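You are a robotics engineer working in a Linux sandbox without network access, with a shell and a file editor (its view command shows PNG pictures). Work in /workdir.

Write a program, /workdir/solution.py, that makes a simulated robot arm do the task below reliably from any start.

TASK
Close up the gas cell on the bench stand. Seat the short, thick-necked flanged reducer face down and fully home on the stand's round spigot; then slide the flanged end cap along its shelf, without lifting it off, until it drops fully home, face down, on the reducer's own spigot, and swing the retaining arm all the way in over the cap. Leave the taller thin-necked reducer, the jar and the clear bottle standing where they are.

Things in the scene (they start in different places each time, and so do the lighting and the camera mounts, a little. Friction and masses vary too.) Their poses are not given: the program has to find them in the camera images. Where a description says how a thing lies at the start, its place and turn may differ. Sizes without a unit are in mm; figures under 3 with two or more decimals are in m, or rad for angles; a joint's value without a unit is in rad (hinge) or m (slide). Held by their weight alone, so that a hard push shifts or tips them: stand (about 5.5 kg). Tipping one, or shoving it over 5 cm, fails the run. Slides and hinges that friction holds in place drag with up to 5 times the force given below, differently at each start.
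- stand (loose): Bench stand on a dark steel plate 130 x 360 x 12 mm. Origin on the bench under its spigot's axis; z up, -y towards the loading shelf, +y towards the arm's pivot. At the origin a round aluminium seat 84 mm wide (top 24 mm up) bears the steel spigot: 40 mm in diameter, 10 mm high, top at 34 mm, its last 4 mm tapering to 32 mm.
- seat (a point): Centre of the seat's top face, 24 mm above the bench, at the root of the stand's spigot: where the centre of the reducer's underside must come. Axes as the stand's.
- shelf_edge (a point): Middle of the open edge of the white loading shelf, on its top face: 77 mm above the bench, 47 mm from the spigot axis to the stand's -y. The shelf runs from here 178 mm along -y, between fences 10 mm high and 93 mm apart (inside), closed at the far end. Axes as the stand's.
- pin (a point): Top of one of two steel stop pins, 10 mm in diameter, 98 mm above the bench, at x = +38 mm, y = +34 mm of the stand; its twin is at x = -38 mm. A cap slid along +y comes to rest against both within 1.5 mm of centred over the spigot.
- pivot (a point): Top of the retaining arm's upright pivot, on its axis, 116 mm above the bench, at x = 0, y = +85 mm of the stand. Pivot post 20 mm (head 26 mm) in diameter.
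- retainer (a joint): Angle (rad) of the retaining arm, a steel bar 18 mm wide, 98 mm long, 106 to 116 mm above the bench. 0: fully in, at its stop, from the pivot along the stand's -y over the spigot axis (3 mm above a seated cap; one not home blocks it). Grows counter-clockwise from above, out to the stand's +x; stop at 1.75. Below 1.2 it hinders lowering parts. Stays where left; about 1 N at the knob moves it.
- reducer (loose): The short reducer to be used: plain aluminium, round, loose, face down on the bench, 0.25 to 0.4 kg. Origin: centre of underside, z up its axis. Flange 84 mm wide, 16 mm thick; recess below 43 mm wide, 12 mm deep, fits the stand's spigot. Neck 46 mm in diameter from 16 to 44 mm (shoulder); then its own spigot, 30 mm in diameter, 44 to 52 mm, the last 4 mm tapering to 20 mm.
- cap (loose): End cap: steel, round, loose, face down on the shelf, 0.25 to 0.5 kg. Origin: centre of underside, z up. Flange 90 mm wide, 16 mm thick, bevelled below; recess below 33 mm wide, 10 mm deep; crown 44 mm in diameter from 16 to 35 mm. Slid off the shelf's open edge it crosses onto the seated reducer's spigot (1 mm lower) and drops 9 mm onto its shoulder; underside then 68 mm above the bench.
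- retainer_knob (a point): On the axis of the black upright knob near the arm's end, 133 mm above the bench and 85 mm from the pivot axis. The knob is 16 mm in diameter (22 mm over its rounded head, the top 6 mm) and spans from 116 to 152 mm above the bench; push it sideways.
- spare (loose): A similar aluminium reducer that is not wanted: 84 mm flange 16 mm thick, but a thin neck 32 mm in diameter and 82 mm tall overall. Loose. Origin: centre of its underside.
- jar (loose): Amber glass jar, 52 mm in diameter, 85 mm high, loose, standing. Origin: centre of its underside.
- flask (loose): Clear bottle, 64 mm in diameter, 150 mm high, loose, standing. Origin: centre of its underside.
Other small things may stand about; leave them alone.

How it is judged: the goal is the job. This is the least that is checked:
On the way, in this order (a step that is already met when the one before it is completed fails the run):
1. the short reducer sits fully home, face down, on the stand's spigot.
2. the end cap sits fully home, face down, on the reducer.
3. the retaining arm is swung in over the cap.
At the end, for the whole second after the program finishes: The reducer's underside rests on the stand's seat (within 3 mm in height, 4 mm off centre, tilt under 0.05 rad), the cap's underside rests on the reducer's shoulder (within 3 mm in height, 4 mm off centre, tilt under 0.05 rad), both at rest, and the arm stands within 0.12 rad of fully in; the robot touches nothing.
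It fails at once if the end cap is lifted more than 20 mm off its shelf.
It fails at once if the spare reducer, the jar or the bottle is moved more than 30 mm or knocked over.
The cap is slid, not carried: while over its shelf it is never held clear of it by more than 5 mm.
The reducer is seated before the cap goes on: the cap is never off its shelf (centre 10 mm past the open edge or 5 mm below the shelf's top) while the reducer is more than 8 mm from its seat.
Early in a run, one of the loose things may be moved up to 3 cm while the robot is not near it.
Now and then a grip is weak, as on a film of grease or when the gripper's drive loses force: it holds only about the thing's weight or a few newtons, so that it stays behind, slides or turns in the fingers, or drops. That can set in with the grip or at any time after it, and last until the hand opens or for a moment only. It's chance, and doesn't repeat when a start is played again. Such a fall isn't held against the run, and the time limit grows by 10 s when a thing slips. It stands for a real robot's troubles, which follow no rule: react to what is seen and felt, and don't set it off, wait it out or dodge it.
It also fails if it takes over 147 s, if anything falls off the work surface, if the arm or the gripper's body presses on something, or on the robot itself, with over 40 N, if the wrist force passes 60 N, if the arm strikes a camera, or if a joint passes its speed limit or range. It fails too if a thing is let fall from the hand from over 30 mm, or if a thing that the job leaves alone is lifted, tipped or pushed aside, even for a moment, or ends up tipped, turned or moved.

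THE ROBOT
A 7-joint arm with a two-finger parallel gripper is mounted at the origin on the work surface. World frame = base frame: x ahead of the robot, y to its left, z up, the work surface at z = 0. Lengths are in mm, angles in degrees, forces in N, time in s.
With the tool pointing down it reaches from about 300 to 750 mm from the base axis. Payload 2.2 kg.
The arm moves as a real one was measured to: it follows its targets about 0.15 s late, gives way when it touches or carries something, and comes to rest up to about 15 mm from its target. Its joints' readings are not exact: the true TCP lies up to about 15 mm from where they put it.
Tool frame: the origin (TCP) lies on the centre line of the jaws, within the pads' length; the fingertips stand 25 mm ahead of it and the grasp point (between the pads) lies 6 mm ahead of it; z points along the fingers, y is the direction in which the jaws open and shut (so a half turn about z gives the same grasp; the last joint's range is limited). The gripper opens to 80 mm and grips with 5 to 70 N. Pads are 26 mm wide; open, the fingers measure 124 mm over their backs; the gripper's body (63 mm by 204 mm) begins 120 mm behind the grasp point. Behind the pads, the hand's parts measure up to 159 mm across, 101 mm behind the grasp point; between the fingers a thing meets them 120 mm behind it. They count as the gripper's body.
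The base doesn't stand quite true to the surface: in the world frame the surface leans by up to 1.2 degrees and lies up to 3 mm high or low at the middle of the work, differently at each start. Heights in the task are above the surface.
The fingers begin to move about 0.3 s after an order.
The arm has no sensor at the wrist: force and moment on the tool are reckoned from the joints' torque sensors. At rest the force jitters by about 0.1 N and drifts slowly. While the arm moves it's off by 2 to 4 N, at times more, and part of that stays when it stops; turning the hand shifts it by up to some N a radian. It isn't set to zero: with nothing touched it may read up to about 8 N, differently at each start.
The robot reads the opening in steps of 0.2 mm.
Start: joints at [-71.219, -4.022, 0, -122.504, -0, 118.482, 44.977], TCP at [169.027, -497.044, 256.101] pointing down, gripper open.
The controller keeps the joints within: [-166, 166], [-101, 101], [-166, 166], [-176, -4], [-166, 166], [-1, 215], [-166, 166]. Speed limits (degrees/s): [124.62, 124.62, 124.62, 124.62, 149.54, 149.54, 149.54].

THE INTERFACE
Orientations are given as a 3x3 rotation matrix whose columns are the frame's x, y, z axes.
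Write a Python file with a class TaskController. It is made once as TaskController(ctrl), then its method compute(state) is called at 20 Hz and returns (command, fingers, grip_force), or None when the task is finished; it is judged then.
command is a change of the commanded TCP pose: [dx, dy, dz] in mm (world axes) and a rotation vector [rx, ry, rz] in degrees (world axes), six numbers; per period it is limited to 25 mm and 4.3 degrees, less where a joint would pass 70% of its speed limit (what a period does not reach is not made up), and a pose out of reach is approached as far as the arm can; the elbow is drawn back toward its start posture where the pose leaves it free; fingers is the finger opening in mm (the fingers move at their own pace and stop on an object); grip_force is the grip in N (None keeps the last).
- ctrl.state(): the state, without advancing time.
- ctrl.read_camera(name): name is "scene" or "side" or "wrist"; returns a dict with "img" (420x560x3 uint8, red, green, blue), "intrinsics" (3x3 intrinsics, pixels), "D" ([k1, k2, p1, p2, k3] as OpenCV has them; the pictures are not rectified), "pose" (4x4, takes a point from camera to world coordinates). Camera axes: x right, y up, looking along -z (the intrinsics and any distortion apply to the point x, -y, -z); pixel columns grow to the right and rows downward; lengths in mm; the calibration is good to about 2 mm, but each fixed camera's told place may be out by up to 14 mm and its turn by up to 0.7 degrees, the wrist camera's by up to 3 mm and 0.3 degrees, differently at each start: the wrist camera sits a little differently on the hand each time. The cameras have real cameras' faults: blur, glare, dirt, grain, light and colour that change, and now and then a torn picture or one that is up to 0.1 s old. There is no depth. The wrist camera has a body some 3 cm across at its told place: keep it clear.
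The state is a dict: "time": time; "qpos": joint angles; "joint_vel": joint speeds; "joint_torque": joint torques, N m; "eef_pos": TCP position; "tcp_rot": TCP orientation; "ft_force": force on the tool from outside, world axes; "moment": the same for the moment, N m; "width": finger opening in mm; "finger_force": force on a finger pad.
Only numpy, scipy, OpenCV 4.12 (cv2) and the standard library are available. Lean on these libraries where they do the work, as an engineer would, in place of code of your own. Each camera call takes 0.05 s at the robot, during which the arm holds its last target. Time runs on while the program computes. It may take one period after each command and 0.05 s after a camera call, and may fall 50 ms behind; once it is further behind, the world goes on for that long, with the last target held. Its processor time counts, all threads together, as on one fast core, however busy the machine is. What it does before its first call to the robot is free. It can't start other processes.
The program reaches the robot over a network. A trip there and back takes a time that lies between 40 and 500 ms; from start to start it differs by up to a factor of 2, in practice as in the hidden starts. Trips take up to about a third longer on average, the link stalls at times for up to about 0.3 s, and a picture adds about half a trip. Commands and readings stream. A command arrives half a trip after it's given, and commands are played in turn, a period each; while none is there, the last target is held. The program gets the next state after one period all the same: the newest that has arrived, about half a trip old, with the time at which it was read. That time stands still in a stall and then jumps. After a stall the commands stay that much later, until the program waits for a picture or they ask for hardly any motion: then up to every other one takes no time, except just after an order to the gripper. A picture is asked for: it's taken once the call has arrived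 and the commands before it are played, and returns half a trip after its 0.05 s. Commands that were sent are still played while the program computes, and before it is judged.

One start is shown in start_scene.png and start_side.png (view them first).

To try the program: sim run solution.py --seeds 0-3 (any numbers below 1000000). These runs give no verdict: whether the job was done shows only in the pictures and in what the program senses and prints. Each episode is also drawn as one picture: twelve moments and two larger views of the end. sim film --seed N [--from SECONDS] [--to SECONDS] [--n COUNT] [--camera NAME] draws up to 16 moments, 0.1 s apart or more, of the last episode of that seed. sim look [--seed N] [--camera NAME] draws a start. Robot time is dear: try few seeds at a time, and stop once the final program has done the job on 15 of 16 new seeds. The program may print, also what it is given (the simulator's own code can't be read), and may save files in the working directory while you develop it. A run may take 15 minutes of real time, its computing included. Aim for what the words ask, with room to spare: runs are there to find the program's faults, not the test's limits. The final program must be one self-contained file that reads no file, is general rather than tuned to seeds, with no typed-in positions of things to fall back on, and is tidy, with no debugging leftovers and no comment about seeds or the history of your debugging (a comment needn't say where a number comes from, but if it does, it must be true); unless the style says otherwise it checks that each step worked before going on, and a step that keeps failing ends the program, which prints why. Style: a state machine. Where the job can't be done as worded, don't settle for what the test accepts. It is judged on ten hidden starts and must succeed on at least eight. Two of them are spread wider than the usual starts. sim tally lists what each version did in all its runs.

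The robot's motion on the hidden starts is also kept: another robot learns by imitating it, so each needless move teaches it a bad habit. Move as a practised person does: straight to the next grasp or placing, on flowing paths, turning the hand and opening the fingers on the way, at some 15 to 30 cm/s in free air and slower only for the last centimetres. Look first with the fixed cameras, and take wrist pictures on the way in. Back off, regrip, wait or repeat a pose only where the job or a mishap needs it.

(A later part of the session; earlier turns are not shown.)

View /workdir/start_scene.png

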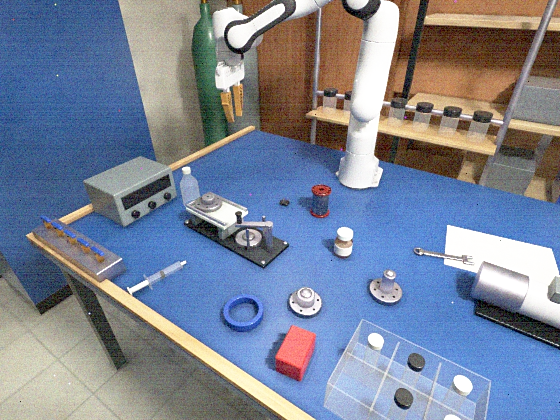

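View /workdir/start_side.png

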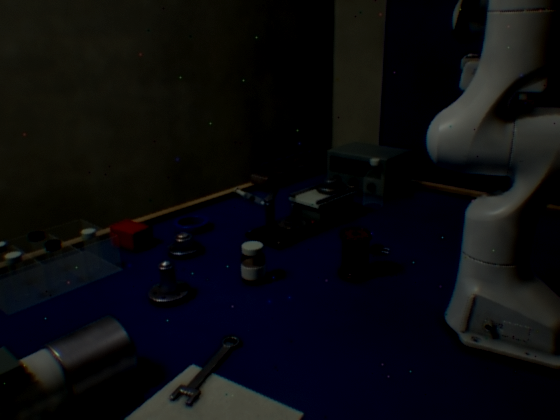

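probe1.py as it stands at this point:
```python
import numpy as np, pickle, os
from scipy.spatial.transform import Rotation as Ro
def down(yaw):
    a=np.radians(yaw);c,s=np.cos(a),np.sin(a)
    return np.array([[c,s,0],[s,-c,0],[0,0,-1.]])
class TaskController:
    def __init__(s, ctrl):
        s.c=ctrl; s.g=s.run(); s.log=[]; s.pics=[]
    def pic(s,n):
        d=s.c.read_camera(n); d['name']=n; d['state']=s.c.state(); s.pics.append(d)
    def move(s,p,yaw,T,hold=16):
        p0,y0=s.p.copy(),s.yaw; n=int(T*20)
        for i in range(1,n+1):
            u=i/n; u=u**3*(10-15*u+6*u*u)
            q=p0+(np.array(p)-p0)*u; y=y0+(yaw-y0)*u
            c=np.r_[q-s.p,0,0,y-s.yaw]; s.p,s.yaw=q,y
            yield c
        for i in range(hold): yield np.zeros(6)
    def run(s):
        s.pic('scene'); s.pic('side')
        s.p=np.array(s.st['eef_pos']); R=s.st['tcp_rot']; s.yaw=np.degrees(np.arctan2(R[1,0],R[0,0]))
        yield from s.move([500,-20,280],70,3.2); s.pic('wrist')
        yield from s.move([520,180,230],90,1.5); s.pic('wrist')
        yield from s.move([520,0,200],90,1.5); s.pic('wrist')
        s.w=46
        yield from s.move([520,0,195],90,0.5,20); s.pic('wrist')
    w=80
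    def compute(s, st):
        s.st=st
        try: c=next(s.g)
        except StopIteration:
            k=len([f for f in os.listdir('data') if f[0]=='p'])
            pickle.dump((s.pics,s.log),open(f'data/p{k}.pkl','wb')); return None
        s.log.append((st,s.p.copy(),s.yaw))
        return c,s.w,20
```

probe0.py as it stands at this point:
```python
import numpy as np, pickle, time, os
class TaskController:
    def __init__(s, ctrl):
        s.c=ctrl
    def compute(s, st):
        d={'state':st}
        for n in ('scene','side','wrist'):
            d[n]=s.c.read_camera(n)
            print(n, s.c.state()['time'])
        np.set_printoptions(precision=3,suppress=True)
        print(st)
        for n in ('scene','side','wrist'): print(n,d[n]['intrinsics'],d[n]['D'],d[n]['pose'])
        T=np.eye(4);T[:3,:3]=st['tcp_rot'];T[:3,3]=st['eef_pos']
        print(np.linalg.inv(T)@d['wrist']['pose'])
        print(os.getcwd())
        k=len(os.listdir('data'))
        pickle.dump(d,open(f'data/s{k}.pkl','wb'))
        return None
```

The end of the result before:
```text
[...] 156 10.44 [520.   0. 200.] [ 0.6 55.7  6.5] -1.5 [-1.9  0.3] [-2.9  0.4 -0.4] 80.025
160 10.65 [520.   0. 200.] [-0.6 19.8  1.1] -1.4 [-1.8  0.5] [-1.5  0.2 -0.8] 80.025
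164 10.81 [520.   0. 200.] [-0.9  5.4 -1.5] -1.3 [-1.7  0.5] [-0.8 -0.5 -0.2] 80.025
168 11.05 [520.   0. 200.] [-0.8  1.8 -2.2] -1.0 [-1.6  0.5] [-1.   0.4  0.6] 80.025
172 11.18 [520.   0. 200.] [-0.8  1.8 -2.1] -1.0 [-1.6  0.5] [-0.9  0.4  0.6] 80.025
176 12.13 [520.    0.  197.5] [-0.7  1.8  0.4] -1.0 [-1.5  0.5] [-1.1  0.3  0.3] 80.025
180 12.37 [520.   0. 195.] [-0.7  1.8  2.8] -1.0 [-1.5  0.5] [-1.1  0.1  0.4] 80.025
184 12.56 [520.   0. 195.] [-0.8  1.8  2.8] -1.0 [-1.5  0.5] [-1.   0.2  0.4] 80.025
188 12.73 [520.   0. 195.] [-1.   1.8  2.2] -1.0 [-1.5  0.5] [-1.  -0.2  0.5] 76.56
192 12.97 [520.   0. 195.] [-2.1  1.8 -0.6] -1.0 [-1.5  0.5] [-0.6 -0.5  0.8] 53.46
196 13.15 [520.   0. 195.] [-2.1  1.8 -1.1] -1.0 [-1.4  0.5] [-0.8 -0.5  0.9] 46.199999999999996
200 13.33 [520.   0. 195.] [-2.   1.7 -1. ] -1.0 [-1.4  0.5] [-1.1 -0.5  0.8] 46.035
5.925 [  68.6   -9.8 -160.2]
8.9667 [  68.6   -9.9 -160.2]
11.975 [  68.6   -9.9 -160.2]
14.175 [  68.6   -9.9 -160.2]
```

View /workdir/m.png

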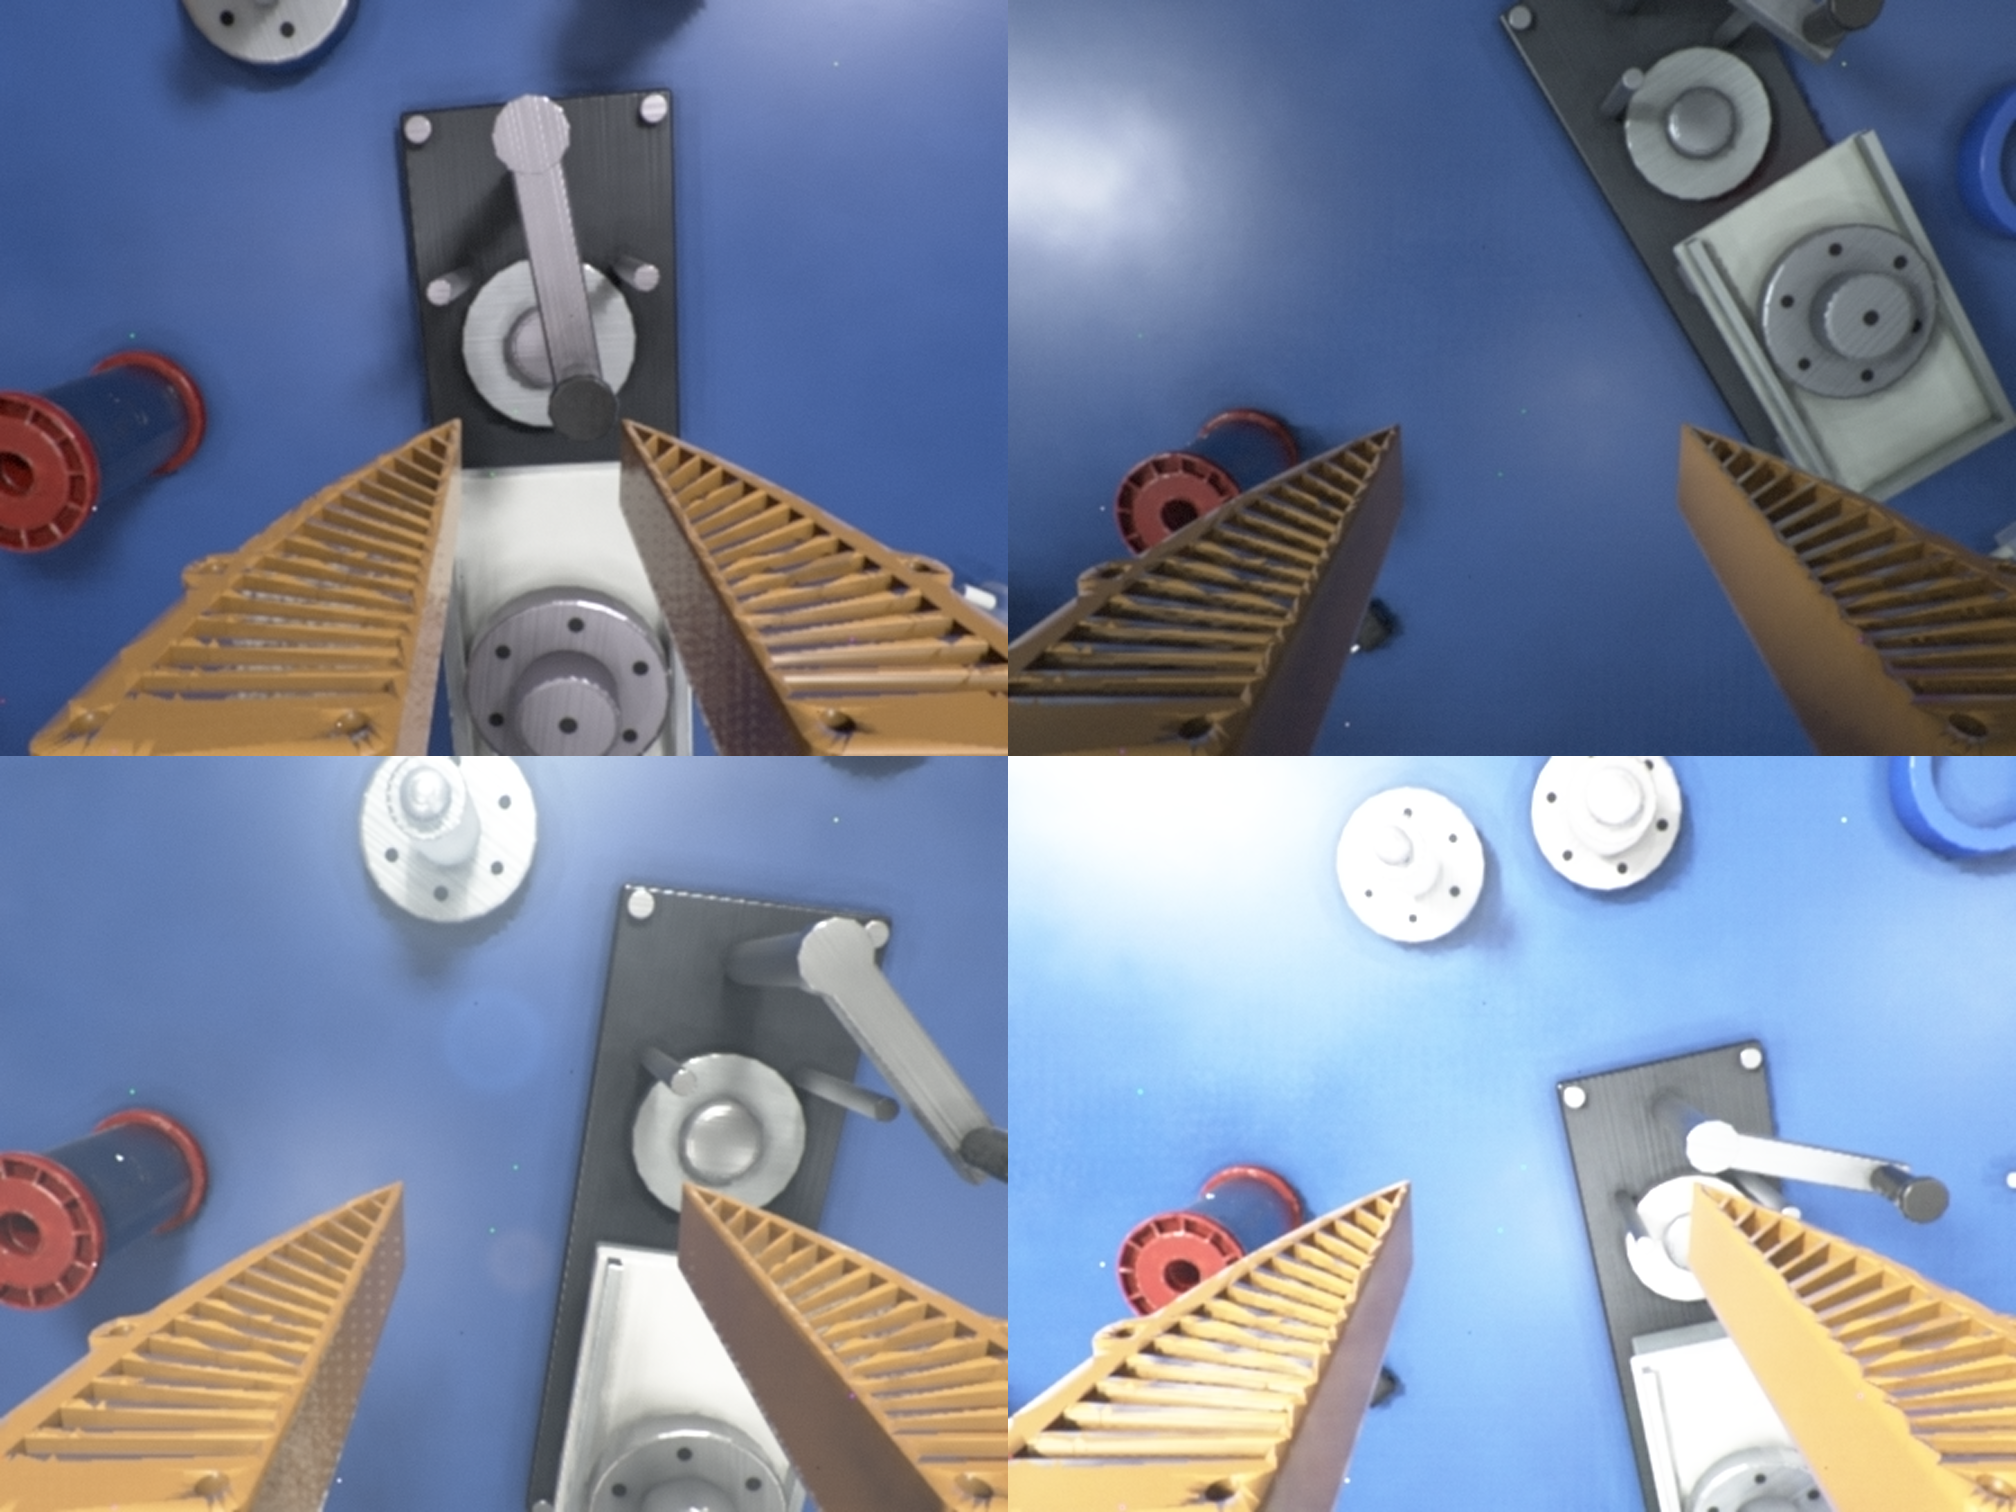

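```bash
cd /workdir; cat > kin.py <<'E'
import numpy as np
from scipy.spatial.transform import Rotation as Ro
DH=[(0,333,0),(0,0,-90),(0,316,90),(82.5,0,90),(-82.5,384,-90),(0,0,90),(88,0,90)]
def fk(q,L=107,ang=0):
    T=np.eye(4);ax=[];org=[]
    for (a,d,al),t in zip(DH,np.radians(q)):
        ca,sa=np.cos(np.radians(al)),np.sin(np.radians(al));c,s=np.cos(t),np.sin(t)
        T=T@np.array([[c,-s,0,a],[s*ca,c*ca,-sa,-sa*d],[s*sa,c*sa,ca,ca*d],[0,0,0,1]])
        ax.append(T[:3,2]);org.append(T[:3,3])
    E=np.eye(4);E[2,3]=L;E[:3,:3]=Ro.from_euler('z',ang,degrees=True).as_matrix()
    T=T@E;ax=np.array(ax);org=np.array(org)
    J=np.r_[np.cross(ax,T[:3,3]-org).T*np.pi/180,ax.T]
    return T,J
E
python3 -c "
from kin import *
import pickle
from probe1 import down
np.set_printoptions(precision=2,suppress=True,linewidth=200)
p,l=pickle.load(open('data/p0.pkl','rb'))
for i in (0,50,120):
    st=l[i][0];T,J=fk(st['qpos'],0)
    print(T[:3,:3].T@(st['eef_pos']-T[:3,3]),Ro.from_matrix(T[:3,:3].T@st['tcp_rot']).as_rotvec(degrees=True))
for i in range(0,len(l),4): print(i,l[i][0]['qpos'],l[i][0]['joint_vel'])
"
```

```text
[ -0.   -0.  287.3] [  0.    -0.   -44.98]
[ -0.   -0.  287.3] [  0.     0.   -44.98]
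[  0.   -0.  287.3] [  0.     0.   -44.98]
0 [ -71.22   -4.08    0.   -122.65   -0.    118.47   44.98] [-0.05  0.01 -0.05  0.01  0.01  0.05  0.01]
4 [ -71.22   -4.08    0.   -122.65   -0.    118.48   44.98] [ 0.02 -0.04 -0.   -0.06 -0.01  0.02 -0.01]
8 [ -71.22   -4.08    0.   -122.65   -0.    118.48   44.98] [-0.01  0.    0.01 -0.01  0.   -0.03  0.01]
12 [ -71.22   -4.07    0.   -122.65   -0.    118.48   44.98] [-0.01 -0.04 -0.01  0.04  0.03  0.01  0.02]
16 [ -71.21   -4.07    0.06 -122.67   -0.    118.48   44.98] [ 0.48 -0.05  1.24 -0.46  0.    0.02  0.05]
20 [ -70.84   -4.11    0.47 -122.93   -0.    118.48   44.41] [ 3.66 -1.27  3.14 -3.07 -0.   -0.04 -7.26]
24 [ -69.81   -5.15    1.25 -124.21   -0.    118.48   42.17] [  7.21 -10.11   5.13 -10.52   0.04  -0.01 -16.14]
28 [ -67.88   -7.93    2.51 -126.99   -0.    118.48   38.05] [ 12.33 -17.02   7.52 -16.72   0.01  -0.03 -24.82]
32 [ -64.16  -12.31    4.51 -131.23    0.18  118.41   31.19] [ 19.63 -19.94   9.58 -18.61   3.13  -1.16 -33.99]
36 [ -59.29  -16.65    6.63 -135.05    1.02  118.12   23.73] [ 18.13 -16.33   6.11 -13.47   1.49  -0.18 -27.95]
40 [ -56.36  -18.68    7.56 -136.73    1.69  117.9    18.47] [ 25.7  -12.81   9.14 -10.33   7.28  -2.44 -40.26]
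44 [ -48.22  -21.3    10.6  -138.47    3.31  117.35    8.9 ] [ 35.01  -7.35  11.93  -3.2    5.05  -1.54 -38.55]
48 [ -41.41  -21.99   12.65 -138.59    4.17  117.23    0.96] [ 33.03   0.16   9.05   1.09   3.44   0.02 -39.72]
52 [ -36.65  -21.97   13.97 -138.12    4.54  117.23   -4.85] [ 30.29   1.09   8.5    6.03   1.48   0.13 -37.32]
56 [ -30.86  -20.56   15.48 -135.97    4.61  117.23  -12.18] [ 24.8   12.87   5.71  13.88  -0.04   0.04 -33.16]
60 [ -26.01  -16.93   16.36 -132.42    4.61  117.23  -19.05] [ 18.46  17.09   2.19  16.22   0.04   0.07 -27.23]
64 [ -23.63  -14.67   16.53 -130.24    4.61  117.23  -22.55] [ 15.12  14.46   0.17  14.12   0.03   0.04 -22.04]
68 [ -21.    -12.11   16.53 -127.68    4.44  117.23  -26.44] [  8.34   8.4   -0.03   8.46  -2.26  -0.02 -12.21]
72 [ -19.6   -10.84   16.31 -126.42    3.92  117.23  -28.26] [ 5.66  3.12 -3.49  3.11 -1.93 -0.22 -4.74]
76 [ -18.42  -10.52   15.24 -126.11    3.61  117.12  -28.81] [ 5.25  0.32 -5.45  0.28 -1.06 -0.38 -0.83]
80 [ -17.59  -10.5    14.42 -126.1     3.46  117.08  -28.84] [ 5.26  0.08 -4.94  0.04 -0.83 -0.12  0.01]
84 [ -14.39  -10.37   11.37 -126.1     2.95  117.07  -28.84] [ 0.04 -0.01 -0.    0.   -0.02  0.01 -0.  ]
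88 [ -14.39  -10.37   11.37 -126.1     2.95  117.07  -28.84] [-0.01 -0.   -0.02  0.05  0.04 -0.01  0.03]
92 [ -14.32  -10.37   11.3  -126.1     2.93  117.07  -28.84] [ 1.79  0.13 -1.43  0.07 -0.25 -0.07 -0.01]
96 [ -13.22  -10.2    11.01 -126.1     2.92  117.07  -28.84] [ 7.76  1.71  0.   -0.02  0.    0.05 -0.03]
100 [ -10.41   -9.5    11.14 -126.1     2.92  117.07  -28.84] [17.    5.13  3.53  0.07  0.04 -0.07 -0.05]
104 [  -7.17   -8.15   12.5  -125.83    2.92  117.35  -28.38] [18.26  9.93  9.92  2.83 -0.02  5.72  4.33]
108 [  -3.45   -5.57   14.47 -124.84    2.75  118.9   -27.53] [16.71 14.25  8.07  6.85 -2.6   7.48  3.17]
112 [  -0.97   -3.28   15.49 -123.57    2.17  119.88  -27.01] [12.87 13.12  3.81  8.09 -4.28  3.97  2.52]
116 [   1.83   -0.5    15.92 -121.62    1.31  120.55  -26.82] [10.7   9.56  0.02  7.25 -3.09  1.48  1.22]
120 [   3.07    0.78   15.91 -120.6     0.83  120.64  -26.71] [ 2.26  2.82 -0.69  2.66 -1.36 -0.01 -0.02]
124 [   3.63    0.92   15.23 -120.39    0.73  120.64  -26.71] [ 3.96  0.05 -4.82  0.33  0.02  0.02 -0.02]
128 [   6.99    0.92   11.89 -120.38    0.73  120.64  -26.71] [ 0.41  0.02 -0.4  -0.03  0.03  0.02  0.04]
132 [   7.01    0.92   11.85 -120.38    0.73  120.64  -26.71] [ 0.01  0.01 -0.    0.01  0.02 -0.02  0.01]
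136 [   7.02    0.92   11.85 -120.38    0.73  120.64  -26.71] [ 0.44 -0.01 -0.49 -0.02 -0.02 -0.03  0.03]
140 [   7.31    0.92   11.46 -120.38    0.73  120.64  -26.71] [ 2.14 -0.01 -3.85 -0.02 -0.04 -0.01  0.01]
144 [   7.5     0.92   10.18 -120.48    0.64  120.64  -26.91] [ -0.07   0.01 -10.05  -2.39  -0.63  -0.02  -5.78]
148 [   7.4     0.92    7.15 -121.54    0.61  120.91  -29.58] [ -2.94   0.07 -16.57  -7.11  -0.02   4.08 -18.48]
152 [   6.11    0.71    4.27 -123.1     0.61  121.9   -33.59] [-10.04  -2.75 -15.11  -9.64  -0.01   5.99 -24.22]
156 [   3.85    0.01    1.29 -125.1     0.61  123.22  -38.74] [ -9.8   -2.72 -11.88  -7.85  -0.04   5.91 -21.89]
160 [   2.27   -0.23   -0.53 -126.21    0.61  124.23  -42.25] [ -6.34   0.02  -6.88  -3.58   0.06   4.28 -14.15]
164 [   1.62   -0.23   -1.18 -126.57    0.61  124.69  -43.73] [-2.17 -0.02 -2.19 -1.24 -0.02  1.92 -5.73]
168 [   1.39   -0.23   -1.36 -126.7     0.61  124.91  -44.35] [ 0.02 -0.02  0.06 -0.03  0.05  0.18 -0.46]
172 [   1.39   -0.23   -1.36 -126.7     0.61  124.92  -44.39] [ 0.02 -0.03  0.03 -0.04  0.05  0.03 -0.04]
176 [   1.4    -0.23   -1.36 -126.7     0.61  124.92  -44.4 ] [-0.04 -0.02 -0.01  0.06  0.03  0.01  0.01]
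180 [   1.4    -0.23   -1.36 -126.7     0.61  124.92  -44.4 ] [-0.01  0.05  0.02  0.01 -0.02 -0.01 -0.02]
184 [   1.4    -0.23   -1.36 -126.7     0.61  124.92  -44.4 ] [ 0.    0.01  0.   -0.18  0.02  0.24  0.  ]
188 [   1.39   -0.23   -1.36 -126.95    0.61  125.2   -44.4 ] [-0.01  0.05  0.02 -1.86 -0.01  1.96  0.01]
192 [   1.39   -0.23   -1.36 -127.24    0.61  125.53  -44.4 ] [ 0.   -0.   -0.03 -1.56 -0.01  1.8  -0.06]
196 [   1.39   -0.23   -1.36 -127.35    0.61  125.68  -44.4 ] [-0.03 -0.   -0.02 -0.    0.02  0.2   0.02]
200 [   1.39   -0.23   -1.36 -127.35    0.61  125.71  -44.4 ] [-0.01  0.    0.01 -0.    0.   -0.04  0.  ]
```

```bash
cd /workdir; cat > ident.py <<'E'
from kin import *
import pickle
from probe1 import down
from scipy.optimize import least_squares
np.set_printoptions(precision=2,suppress=True,linewidth=200)
Q0=np.array([-71.219,-4.022,0,-122.504,0,118.482,44.977])
F=lambda q:fk(q,287.3,-44.98)
print(F(Q0)[0])
p,l=pickle.load(open('data/p0.pkl','rb'))
# residual at rest
for i in (84,130,175,200):
    st,c,y=l[i]; T,J=F(st['qpos'])
    c,y=l[i-1 if i==200 else i][1:]
    if i==84: c,y=l[79][1:]
    if i==130: c,y=l[124][1:]
    if i==175: c,y=l[170][1:]
    e=np.r_[c-T[:3,3],Ro.from_matrix(down(y)@T[:3,:3].T).as_rotvec(degrees=True)]
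    from scipy.linalg import null_space
    print(i,e,np.linalg.pinv(J)@e,null_space(J).T, st['joint_torque'])
E
python3 ident.py
```

```text
[[   0.32   -0.95   -0.    169.02]
 [  -0.95   -0.32   -0.   -497.05]
 [   0.      0.     -1.    256.1 ]
 [   0.      0.      0.      1.  ]]
84 [-0.38 -1.24  0.71 -0.53  1.2   0.67] [-0.02  0.86  0.16  1.3  -0.86 -1.6  -0.09] [[ 0.71  0.03 -0.68 -0.   -0.14  0.01  0.11]] [  4.23 -24.81   1.11  27.92   1.88   3.24   0.27]
130 [ 6.9   1.52 -0.52 -0.57 -0.87 -0.18] [ 0.17  0.72  0.14  0.65 -1.12  0.71  1.06] [[ 0.71 -0.   -0.71  0.    0.01 -0.   -0.01]] [  3.87 -31.19   2.41  26.84   1.48   4.36   0.64]
175 [ 0.7  -2.31  2.11 -0.49 -1.55  0.95] [-0.01 -1.15 -0.01 -1.41 -0.66  1.81 -0.59] [[-0.71  0.    0.71  0.    0.   -0.   -0.  ]] [  1.63 -32.88   2.49  23.88   1.23   4.09  -0.04]
200 [ 1.9  -2.28  1.   -0.49 -1.42  0.95] [-0.01 -0.77 -0.01 -1.1  -0.64  1.74 -0.6 ] [[-0.71  0.    0.71  0.    0.   -0.   -0.  ]] [  1.98 -31.43   3.08  23.02   1.36   3.81   0.04]
```

```bash
cd /workdir; cat > ident.py <<'E'
from kin import *
import pickle
from probe1 import down
from scipy.optimize import least_squares
np.set_printoptions(precision=2,suppress=True,linewidth=200)
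Q0=np.array([-71.219,-4.022,0,-122.504,0,118.482,44.977])
F=lambda q:fk(q,287.3,-44.98)
p,l=pickle.load(open('data/p0.pkl','rb'))
def targets(l,k,mode):
    q=Q0.copy();out=[]
    for st,c,y in l:
        c=c+(F(Q0)[0][:3,3]-l[0][0]['eef_pos'])*OFF
        for it in range(2):
            T,J=F(q); e=np.r_[c-T[:3,3],Ro.from_matrix(down(y)@T[:3,:3].T).as_rotvec(degrees=True)]
            P=np.linalg.pinv(J); d=Q0-q
            if mode: d=d*np.array([0,0,1,0,0,0,0])
            q=q+P@e+(it==0)*k*(np.eye(7)-P@J)@d
        out.append(q)
    return np.array(out)
OFF=1
for mode in (0,1):
  for k in (0.02,0.035,0.05):
    qt=targets(l,k,mode)
    print(mode,k,[ (qt[j]-l[i][0]['qpos'])[[0,2]] for i,j in ((84,79),(130,125),(175,171),(200,196))])
E
python3 ident.py
```

```text
0 0.02 [array([-14.72,  14.  ]), array([-29.52,  29.99]), array([-35.1 ,  34.82]), array([-35.48,  35.24])]
0 0.035 [array([-15.38,  14.62]), array([-31.29,  31.79]), array([-35.87,  35.58]), array([-35.98,  35.74])]
0 0.05 [array([-15.86,  15.07]), array([-32.31,  32.82]), array([-35.95,  35.67]), array([-36.03,  35.79])]
1 0.02 [array([-5.07,  4.87]), array([-6.8 ,  7.06]), array([-6.24,  6.09]), array([-5.19,  5.04])]
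1 0.035 [array([-0.53,  0.56]), array([0.03, 0.17]), array([-1.12,  0.99]), array([-1.26,  1.12])]
1 0.05 [array([ 2.78, -2.59]), array([ 4.04, -3.86]), array([ 0.57, -0.7 ]), array([-0.4 ,  0.26])]
```

```bash
cd /workdir; cat > ident.py <<'E'
from kin import *
import pickle
from probe1 import down
from scipy.optimize import least_squares
np.set_printoptions(precision=2,suppress=True,linewidth=200)
Q0=np.array([-71.219,-4.022,0,-122.504,0,118.482,44.977])
F=lambda q:fk(q,287.3,-44.98)
def targets(l,k):
    q=Q0.copy();out=[]
    for st,c,y in l:
        c=c+(F(Q0)[0][:3,3]-l[0][0]['eef_pos'])
        for it in range(2):
            T,J=F(q); e=np.r_[c-T[:3,3],Ro.from_matrix(down(y)@T[:3,:3].T).as_rotvec(degrees=True)]
            P=np.linalg.pinv(J); d=(Q0-q)*np.array([0,0,1,0,0,0,0])
            q=q+P@e+(it==0)*k*(np.eye(7)-P@J)@d
        out.append(q)
    return np.array(out)
Kq=np.array([40,30,50,25,35,25,10.])
for f in (0,1,2,3):
  p,l=pickle.load(open(f'data/p{f}.pkl','rb'))
  qt=targets(l,0.04)
  for i,j in ((84,79),(130,125),(175,171),(200,196)):
    q=l[i][0]['qpos'];e=qt[j]-q
    J=fk(q,107)[1].copy();J[:3]*=180/np.pi/1000
    print(f,i,e,Kq*np.radians(e),(np.diag(Kq)+J.T@np.diag([400]*3+[15]*3)@J)@np.radians(e),(np.diag(Kq)+J.T@np.diag([750]*3+[15]*3)@J)@np.radians(e))
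E
python3 ident.py
```

```text
0 84 [ 0.69  0.92 -0.61  1.43 -1.   -1.7  -0.09] [ 0.48  0.48 -0.53  0.63 -0.61 -0.74 -0.02] [ 0.61  0.65 -0.38  0.9  -0.84 -0.83 -0.2 ] [ 0.55  0.57 -0.43  1.41 -0.84 -0.65 -0.2 ]
0 130 [ 1.6   0.68 -1.41  0.71 -1.07  0.6   0.92] [ 1.12  0.36 -1.23  0.31 -0.66  0.26  0.16] [ 1.23  0.25 -1.12  0.99 -0.8   0.65  0.21] [ 1.38  0.33 -0.97  1.45 -0.78  0.85  0.21]
0 175 [-0.32 -1.14  0.19 -1.3  -0.65  1.71 -0.7 ] [-0.23 -0.6   0.17 -0.57 -0.4   0.74 -0.12] [-0.34 -1.68  0.06 -0.06 -0.67  1.08 -0.37] [-0.65 -2.27 -0.25  0.03 -0.69  1.02 -0.37]
0 200 [-0.79 -0.76  0.65 -1.   -0.63  1.65 -0.71] [-0.55 -0.4   0.57 -0.43 -0.38  0.72 -0.12] [-0.65 -1.17  0.46  0.   -0.66  1.05 -0.37] [-0.96 -1.52  0.16  0.06 -0.68  1.02 -0.37]
1 84 [ 0.69  0.92 -0.6   1.43 -1.   -1.7  -0.09] [ 0.48  0.48 -0.53  0.63 -0.61 -0.74 -0.02] [ 0.61  0.65 -0.37  0.9  -0.84 -0.83 -0.2 ] [ 0.56  0.57 -0.42  1.41 -0.84 -0.65 -0.2 ]
1 130 [ 1.59  0.68 -1.4   0.72 -1.07  0.57  0.87] [ 1.11  0.35 -1.22  0.31 -0.65  0.25  0.15] [ 1.24  0.24 -1.1   0.99 -0.8   0.63  0.19] [ 1.39  0.32 -0.95  1.45 -0.79  0.83  0.19]
1 175 [-0.29 -1.14  0.22 -1.3  -0.65  1.71 -0.67] [-0.21 -0.6   0.19 -0.57 -0.4   0.75 -0.12] [-0.2  -1.69  0.2  -0.05 -0.67  1.09 -0.37] [-0.42 -2.28 -0.02  0.04 -0.68  1.03 -0.37]
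1 200 [-0.76 -0.76  0.68 -0.99 -0.63  1.65 -0.68] [-0.53 -0.4   0.59 -0.43 -0.38  0.72 -0.12] [-0.52 -1.18  0.61  0.02 -0.65  1.06 -0.37] [-0.72 -1.54  0.4   0.08 -0.67  1.03 -0.37]
2 84 [ 0.69  0.92 -0.6   1.43 -1.   -1.7  -0.09] [ 0.48  0.48 -0.52  0.62 -0.61 -0.74 -0.02] [ 0.61  0.64 -0.37  0.91 -0.84 -0.83 -0.2 ] [ 0.57  0.55 -0.42  1.42 -0.84 -0.65 -0.2 ]
2 130 [ 1.59  0.69 -1.4   0.73 -1.07  0.59  0.86] [ 1.11  0.36 -1.22  0.32 -0.65  0.26  0.15] [ 1.24  0.26 -1.1   1.   -0.8   0.65  0.18] [ 1.38  0.35 -0.96  1.45 -0.79  0.84  0.18]
2 175 [-0.3  -1.14  0.21 -1.3  -0.65  1.71 -0.68] [-0.21 -0.6   0.18 -0.57 -0.4   0.75 -0.12] [-0.24 -1.68  0.15 -0.06 -0.67  1.09 -0.37] [-0.49 -2.28 -0.09  0.03 -0.68  1.03 -0.37]
2 200 [-0.77 -0.77  0.67 -0.99 -0.63  1.65 -0.69] [-0.53 -0.4   0.59 -0.43 -0.38  0.72 -0.12] [-0.56 -1.18  0.56  0.01 -0.65  1.06 -0.37] [-0.8  -1.54  0.32  0.08 -0.67  1.03 -0.37]
3 84 [ 0.69  0.93 -0.6   1.44 -1.   -1.7  -0.09] [ 0.48  0.48 -0.53  0.63 -0.61 -0.74 -0.02] [ 0.61  0.66 -0.37  0.91 -0.84 -0.83 -0.2 ] [ 0.56  0.57 -0.42  1.41 -0.84 -0.65 -0.2 ]
3 130 [ 1.6   0.73 -1.4   0.74 -1.07  0.64  0.86] [ 1.11  0.38 -1.23  0.32 -0.66  0.28  0.15] [ 1.24  0.32 -1.1   1.   -0.8   0.68  0.18] [ 1.38  0.44 -0.96  1.45 -0.79  0.88  0.18]
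3 175 [-0.29 -1.15  0.22 -1.3  -0.65  1.71 -0.67] [-0.21 -0.6   0.19 -0.57 -0.4   0.75 -0.12] [-0.2  -1.69  0.2  -0.05 -0.67  1.09 -0.37] [-0.41 -2.29 -0.01  0.04 -0.68  1.03 -0.37]
3 200 [-0.76 -0.77  0.68 -1.   -0.63  1.65 -0.67] [-0.53 -0.4   0.59 -0.43 -0.38  0.72 -0.12] [-0.51 -1.18  0.61  0.01 -0.65  1.05 -0.37] [-0.72 -1.54  0.4   0.08 -0.67  1.02 -0.37]
```

```bash
cd /workdir; cat > armsim.py <<'E'
from kin import *
Q0=np.array([-71.219,-4.022,0,-122.504,0,118.482,44.977])
F=lambda q:fk(q,287.3,-44.98)
Kq=np.array([40,30,50,25,35,25,10.]);Dq=np.array([4,6,5,5,3,2,1.])
def si(J):
    J=J.copy();J[:3]*=180/np.pi/1000;return J
def step(q,v,qt,f,kx,kr,dt,force=np.zeros(3),ds=1):
    J=si(fk(q,107)[1]);K=np.diag(Kq)+J.T@np.diag([kx]*3+[kr]*3)@J;D=ds*(np.diag(Dq)+J.T@np.diag([37]*3+[2]*3)@J)+dt*K
    tau=K@np.radians(qt-q)
    if force.any(): tau=tau+si(F(q)[1])[:3].T@force
    for it in range(6):
        for j in range(7):
            r=tau[j]-D[j]@v+D[j,j]*v[j]; v[j]=np.sign(r)*max(abs(r)-f[j],0)/D[j,j]
    return q+np.degrees(v)*dt,v
def ik(q,c,R,k=0.04):
    for it in range(2):
        T,J=F(q); e=np.r_[c-T[:3,3],Ro.from_matrix(R@T[:3,:3].T).as_rotvec(degrees=True)]
        P=np.linalg.pinv(J); d=-q*np.array([0,0,1,0,0,0,0])
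        q=q+P@e+(it==0)*k*(np.eye(7)-P@J)@d
    return q
E
cat > ident.py <<'E'
from armsim import *
import pickle
from probe1 import down
from scipy.optimize import least_squares
np.set_printoptions(precision=2,suppress=True,linewidth=200)
p,l=pickle.load(open('data/p0.pkl','rb'))
ts=np.array([s[0]['time'] for s in l]);Q=np.array([s[0]['qpos'] for s in l]);P=np.array([s[0]['eef_pos'] for s in l])
segs=[0,80,126,172,len(l)]
def sim(x):
    q=Q0.copy();qt=[]
    for st,c,y in l:
        q=ik(q,c+F(Q0)[0][:3,3]-P[0],down(y),x[9]);qt.append(q)
    qt=np.array(qt)
    tc=np.concatenate([ts[a+8]-0.4+x[10+k]+0.05*np.arange(b-a) for k,(a,b) in enumerate(zip(segs,segs[1:]))])
    q=Q[0].copy();v=np.zeros(7);tt=np.arange(1,ts[-1]+.05,0.05);out=[]
    for t in tt:
        q,v=step(q,v,np.array([np.interp(t,tc,qt[:,j]) for j in range(7)]),x[:7],x[7],x[8],0.05,ds=x[14]);out.append(q)
    out=np.array(out)
    return np.array([np.interp(ts,tt,out[:,j]) for j in range(7)]).T
w=1/(1+np.linalg.norm([s[0]['joint_vel'] for s in l],axis=1)/3)
def res(x):
    q=sim(x);pp=np.array([F(a)[0][:3,3] for a in q])
    return (np.c_[(q-Q)*[.3,1,.3,1,1,1,1],(pp-P)/4]*w[:,None])[::2].ravel()
x0=np.array([.6,1.5,.5,1,.8,1,.35,400,15,.04,.45,.45,.45,.45,1])
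r=least_squares(res,x0,x_scale=x0,diff_step=1e-2,max_nfev=15,loss='soft_l1',f_scale=.2)
print(r.x,r.cost);q=sim(r.x)
for i in range(0,len(l),8): print(i,q[i]-Q[i],F(q[i])[0][:3,3]-P[i])
E
time python3 ident.py
```

```text
[  0.73   1.63   0.69   0.66   0.84   0.86   0.39 892.6   15.88   0.04   0.62   0.55   0.54   0.44   1.06] 2.858059085979266
0 [0. 0. 0. 0. 0. 0. 0.] [-0. -0.  0.]
8 [-0. -0.  0.  0.  0. -0.  0.] [-0.01  0.01 -0.  ]
16 [ 0.02 -0.   -0.02  0.02  0.   -0.    0.  ] [ 0.06 -0.1   0.16]
24 [-0.03 -0.34 -0.22  0.03  0.   -0.    0.53] [-1.76 -1.42  3.29]
32 [-0.28  0.19 -0.54  0.4   0.08  0.06  1.31] [-3.93 -5.57  1.78]
40 [ 0.97 -0.08  0.07  0.13  0.37 -0.09  0.41] [7.4  5.81 1.53]
48 [ 0.51  0.27 -0.02  0.38  0.29 -0.   -0.25] [4.43 3.38 1.12]
56 [-0.19  0.72  0.36  0.74  0.29 -0.   -0.25] [4.82 1.54 0.42]
64 [-0.64 -0.09  0.64  0.28  0.29 -0.   -0.15] [2.01 0.71 2.62]
72 [-0.66 -0.42  0.48 -0.06  0.12 -0.   -0.02] [-0.11 -1.35  2.7 ]
80 [-0.52 -0.26  0.51  0.01  0.07  0.07  0.02] [ 0.66 -0.09  2.19]
88 [-0.42 -0.2   0.42  0.04  0.03  0.07  0.02] [ 0.8  -0.18  2.07]
96 [-0.36 -0.16  0.52  0.04  0.03  0.07  0.02] [0.79 1.26 1.67]
104 [-0.53 -0.03  0.47  0.19  0.03  0.12  0.16] [ 1.94 -0.31  1.82]
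112 [-0.33 -0.02  0.29  0.28 -0.05 -0.05  0.09] [ 1.89 -0.09  2.32]
120 [-0.2  -0.36  0.03 -0.02  0.   -0.03  0.03] [ 0.92 -1.57  3.1 ]
128 [ 0.32 -0.21 -0.27  0.04 -0.01 -0.03  0.03] [0.38 0.46 2.26]
136 [ 0.46 -0.21 -0.41  0.04 -0.01 -0.03  0.03] [0.36 0.5  2.24]
144 [ 0.29 -0.18 -0.55 -0.1  -0.   -0.03 -0.22] [ 0.25 -2.65  0.82]
152 [-0.13 -0.49 -0.08 -0.25  0.02  0.03 -0.26] [-0.36 -1.99  2.62]
160 [ 0.16 -0.16  0.08  0.07  0.02 -0.06  0.19] [0.57 2.33 1.92]
168 [ 0.04 -0.16  0.    0.06  0.02 -0.06  0.09] [0.55 0.51 1.8 ]
176 [-0.03 -0.16  0.    0.04  0.02 -0.02 -0.  ] [ 0.54 -0.21  1.68]
184 [-0.04 -0.16  0.   -0.08  0.02  0.1  -0.  ] [ 0.24 -0.27  0.97]
192 [-0.05 -0.16  0.   -0.03  0.02  0.08 -0.02] [ 0.57 -0.4   1.32]
200 [-0.07 -0.16  0.    0.05  0.02 -0.03 -0.03] [ 0.58 -0.53  1.74]

real	0m26.407s
user	0m28.689s
sys	0m0.056s
```

```bash
cd /workdir; cat > probe0.py <<'E'
import numpy as np, pickle
class TaskController:
    def __init__(s, ctrl):
        s.c=ctrl
    def compute(s, st):
        p=[]
        for n in ('scene','side'):
            d=s.c.read_camera(n); d['name']=n; p.append(d)
        k=int(abs(p[0]['pose'][0,3])*1000)%100000
        print(k)
        pickle.dump((p,[]),open(f'data/q{k}.pkl','wb'))
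        return None
E
rm data/s*.pkl; sim run probe0.py --seeds 4-19 | grep -v peaks | tr '\n' ' '; python3 -c "
import cv2,numpy as np,pickle,glob
im=[pickle.load(open(f,'rb'))[0][0]['img'][100:400,60:500,::-1] for f in sorted(glob.glob('data/q*'))]
cv2.imwrite('m.png',np.vstack([np.hstack(im[i*4:i*4+4]) for i in range(4)]))
"
```

View /workdir/m.png

```text
seed 4: ran (3.05 s)   printed:     91299 seed 5: ran (2.72 s)   printed:     78405 seed 6: ran (2.91 s)   printed:     81345 seed 7: ran (3.21 s)   printed:     53906 seed 8: ran (3.19 s)   printed:     10424 seed 9: ran (2.85 s)   printed:     79520 seed 10: ran (2.93 s)   printed:     80271 seed 11: ran (2.48 s)   printed:     56022 seed 12: ran (2.53 s)   printed:     63994 seed 13: ran (2.83 s)   printed:     96243 seed 14: ran (2.91 s)   printed:     78252 seed 15: ran (3.11 s)   printed:     64919 seed 16: ran (2.46 s)   printed:     96674 seed 17: ran (2.73 s)   printed:     81916 seed 18: ran (2.73 s)   printed:     70056 seed 19: ran (2.57 s)   printed:     87429 16 run
```

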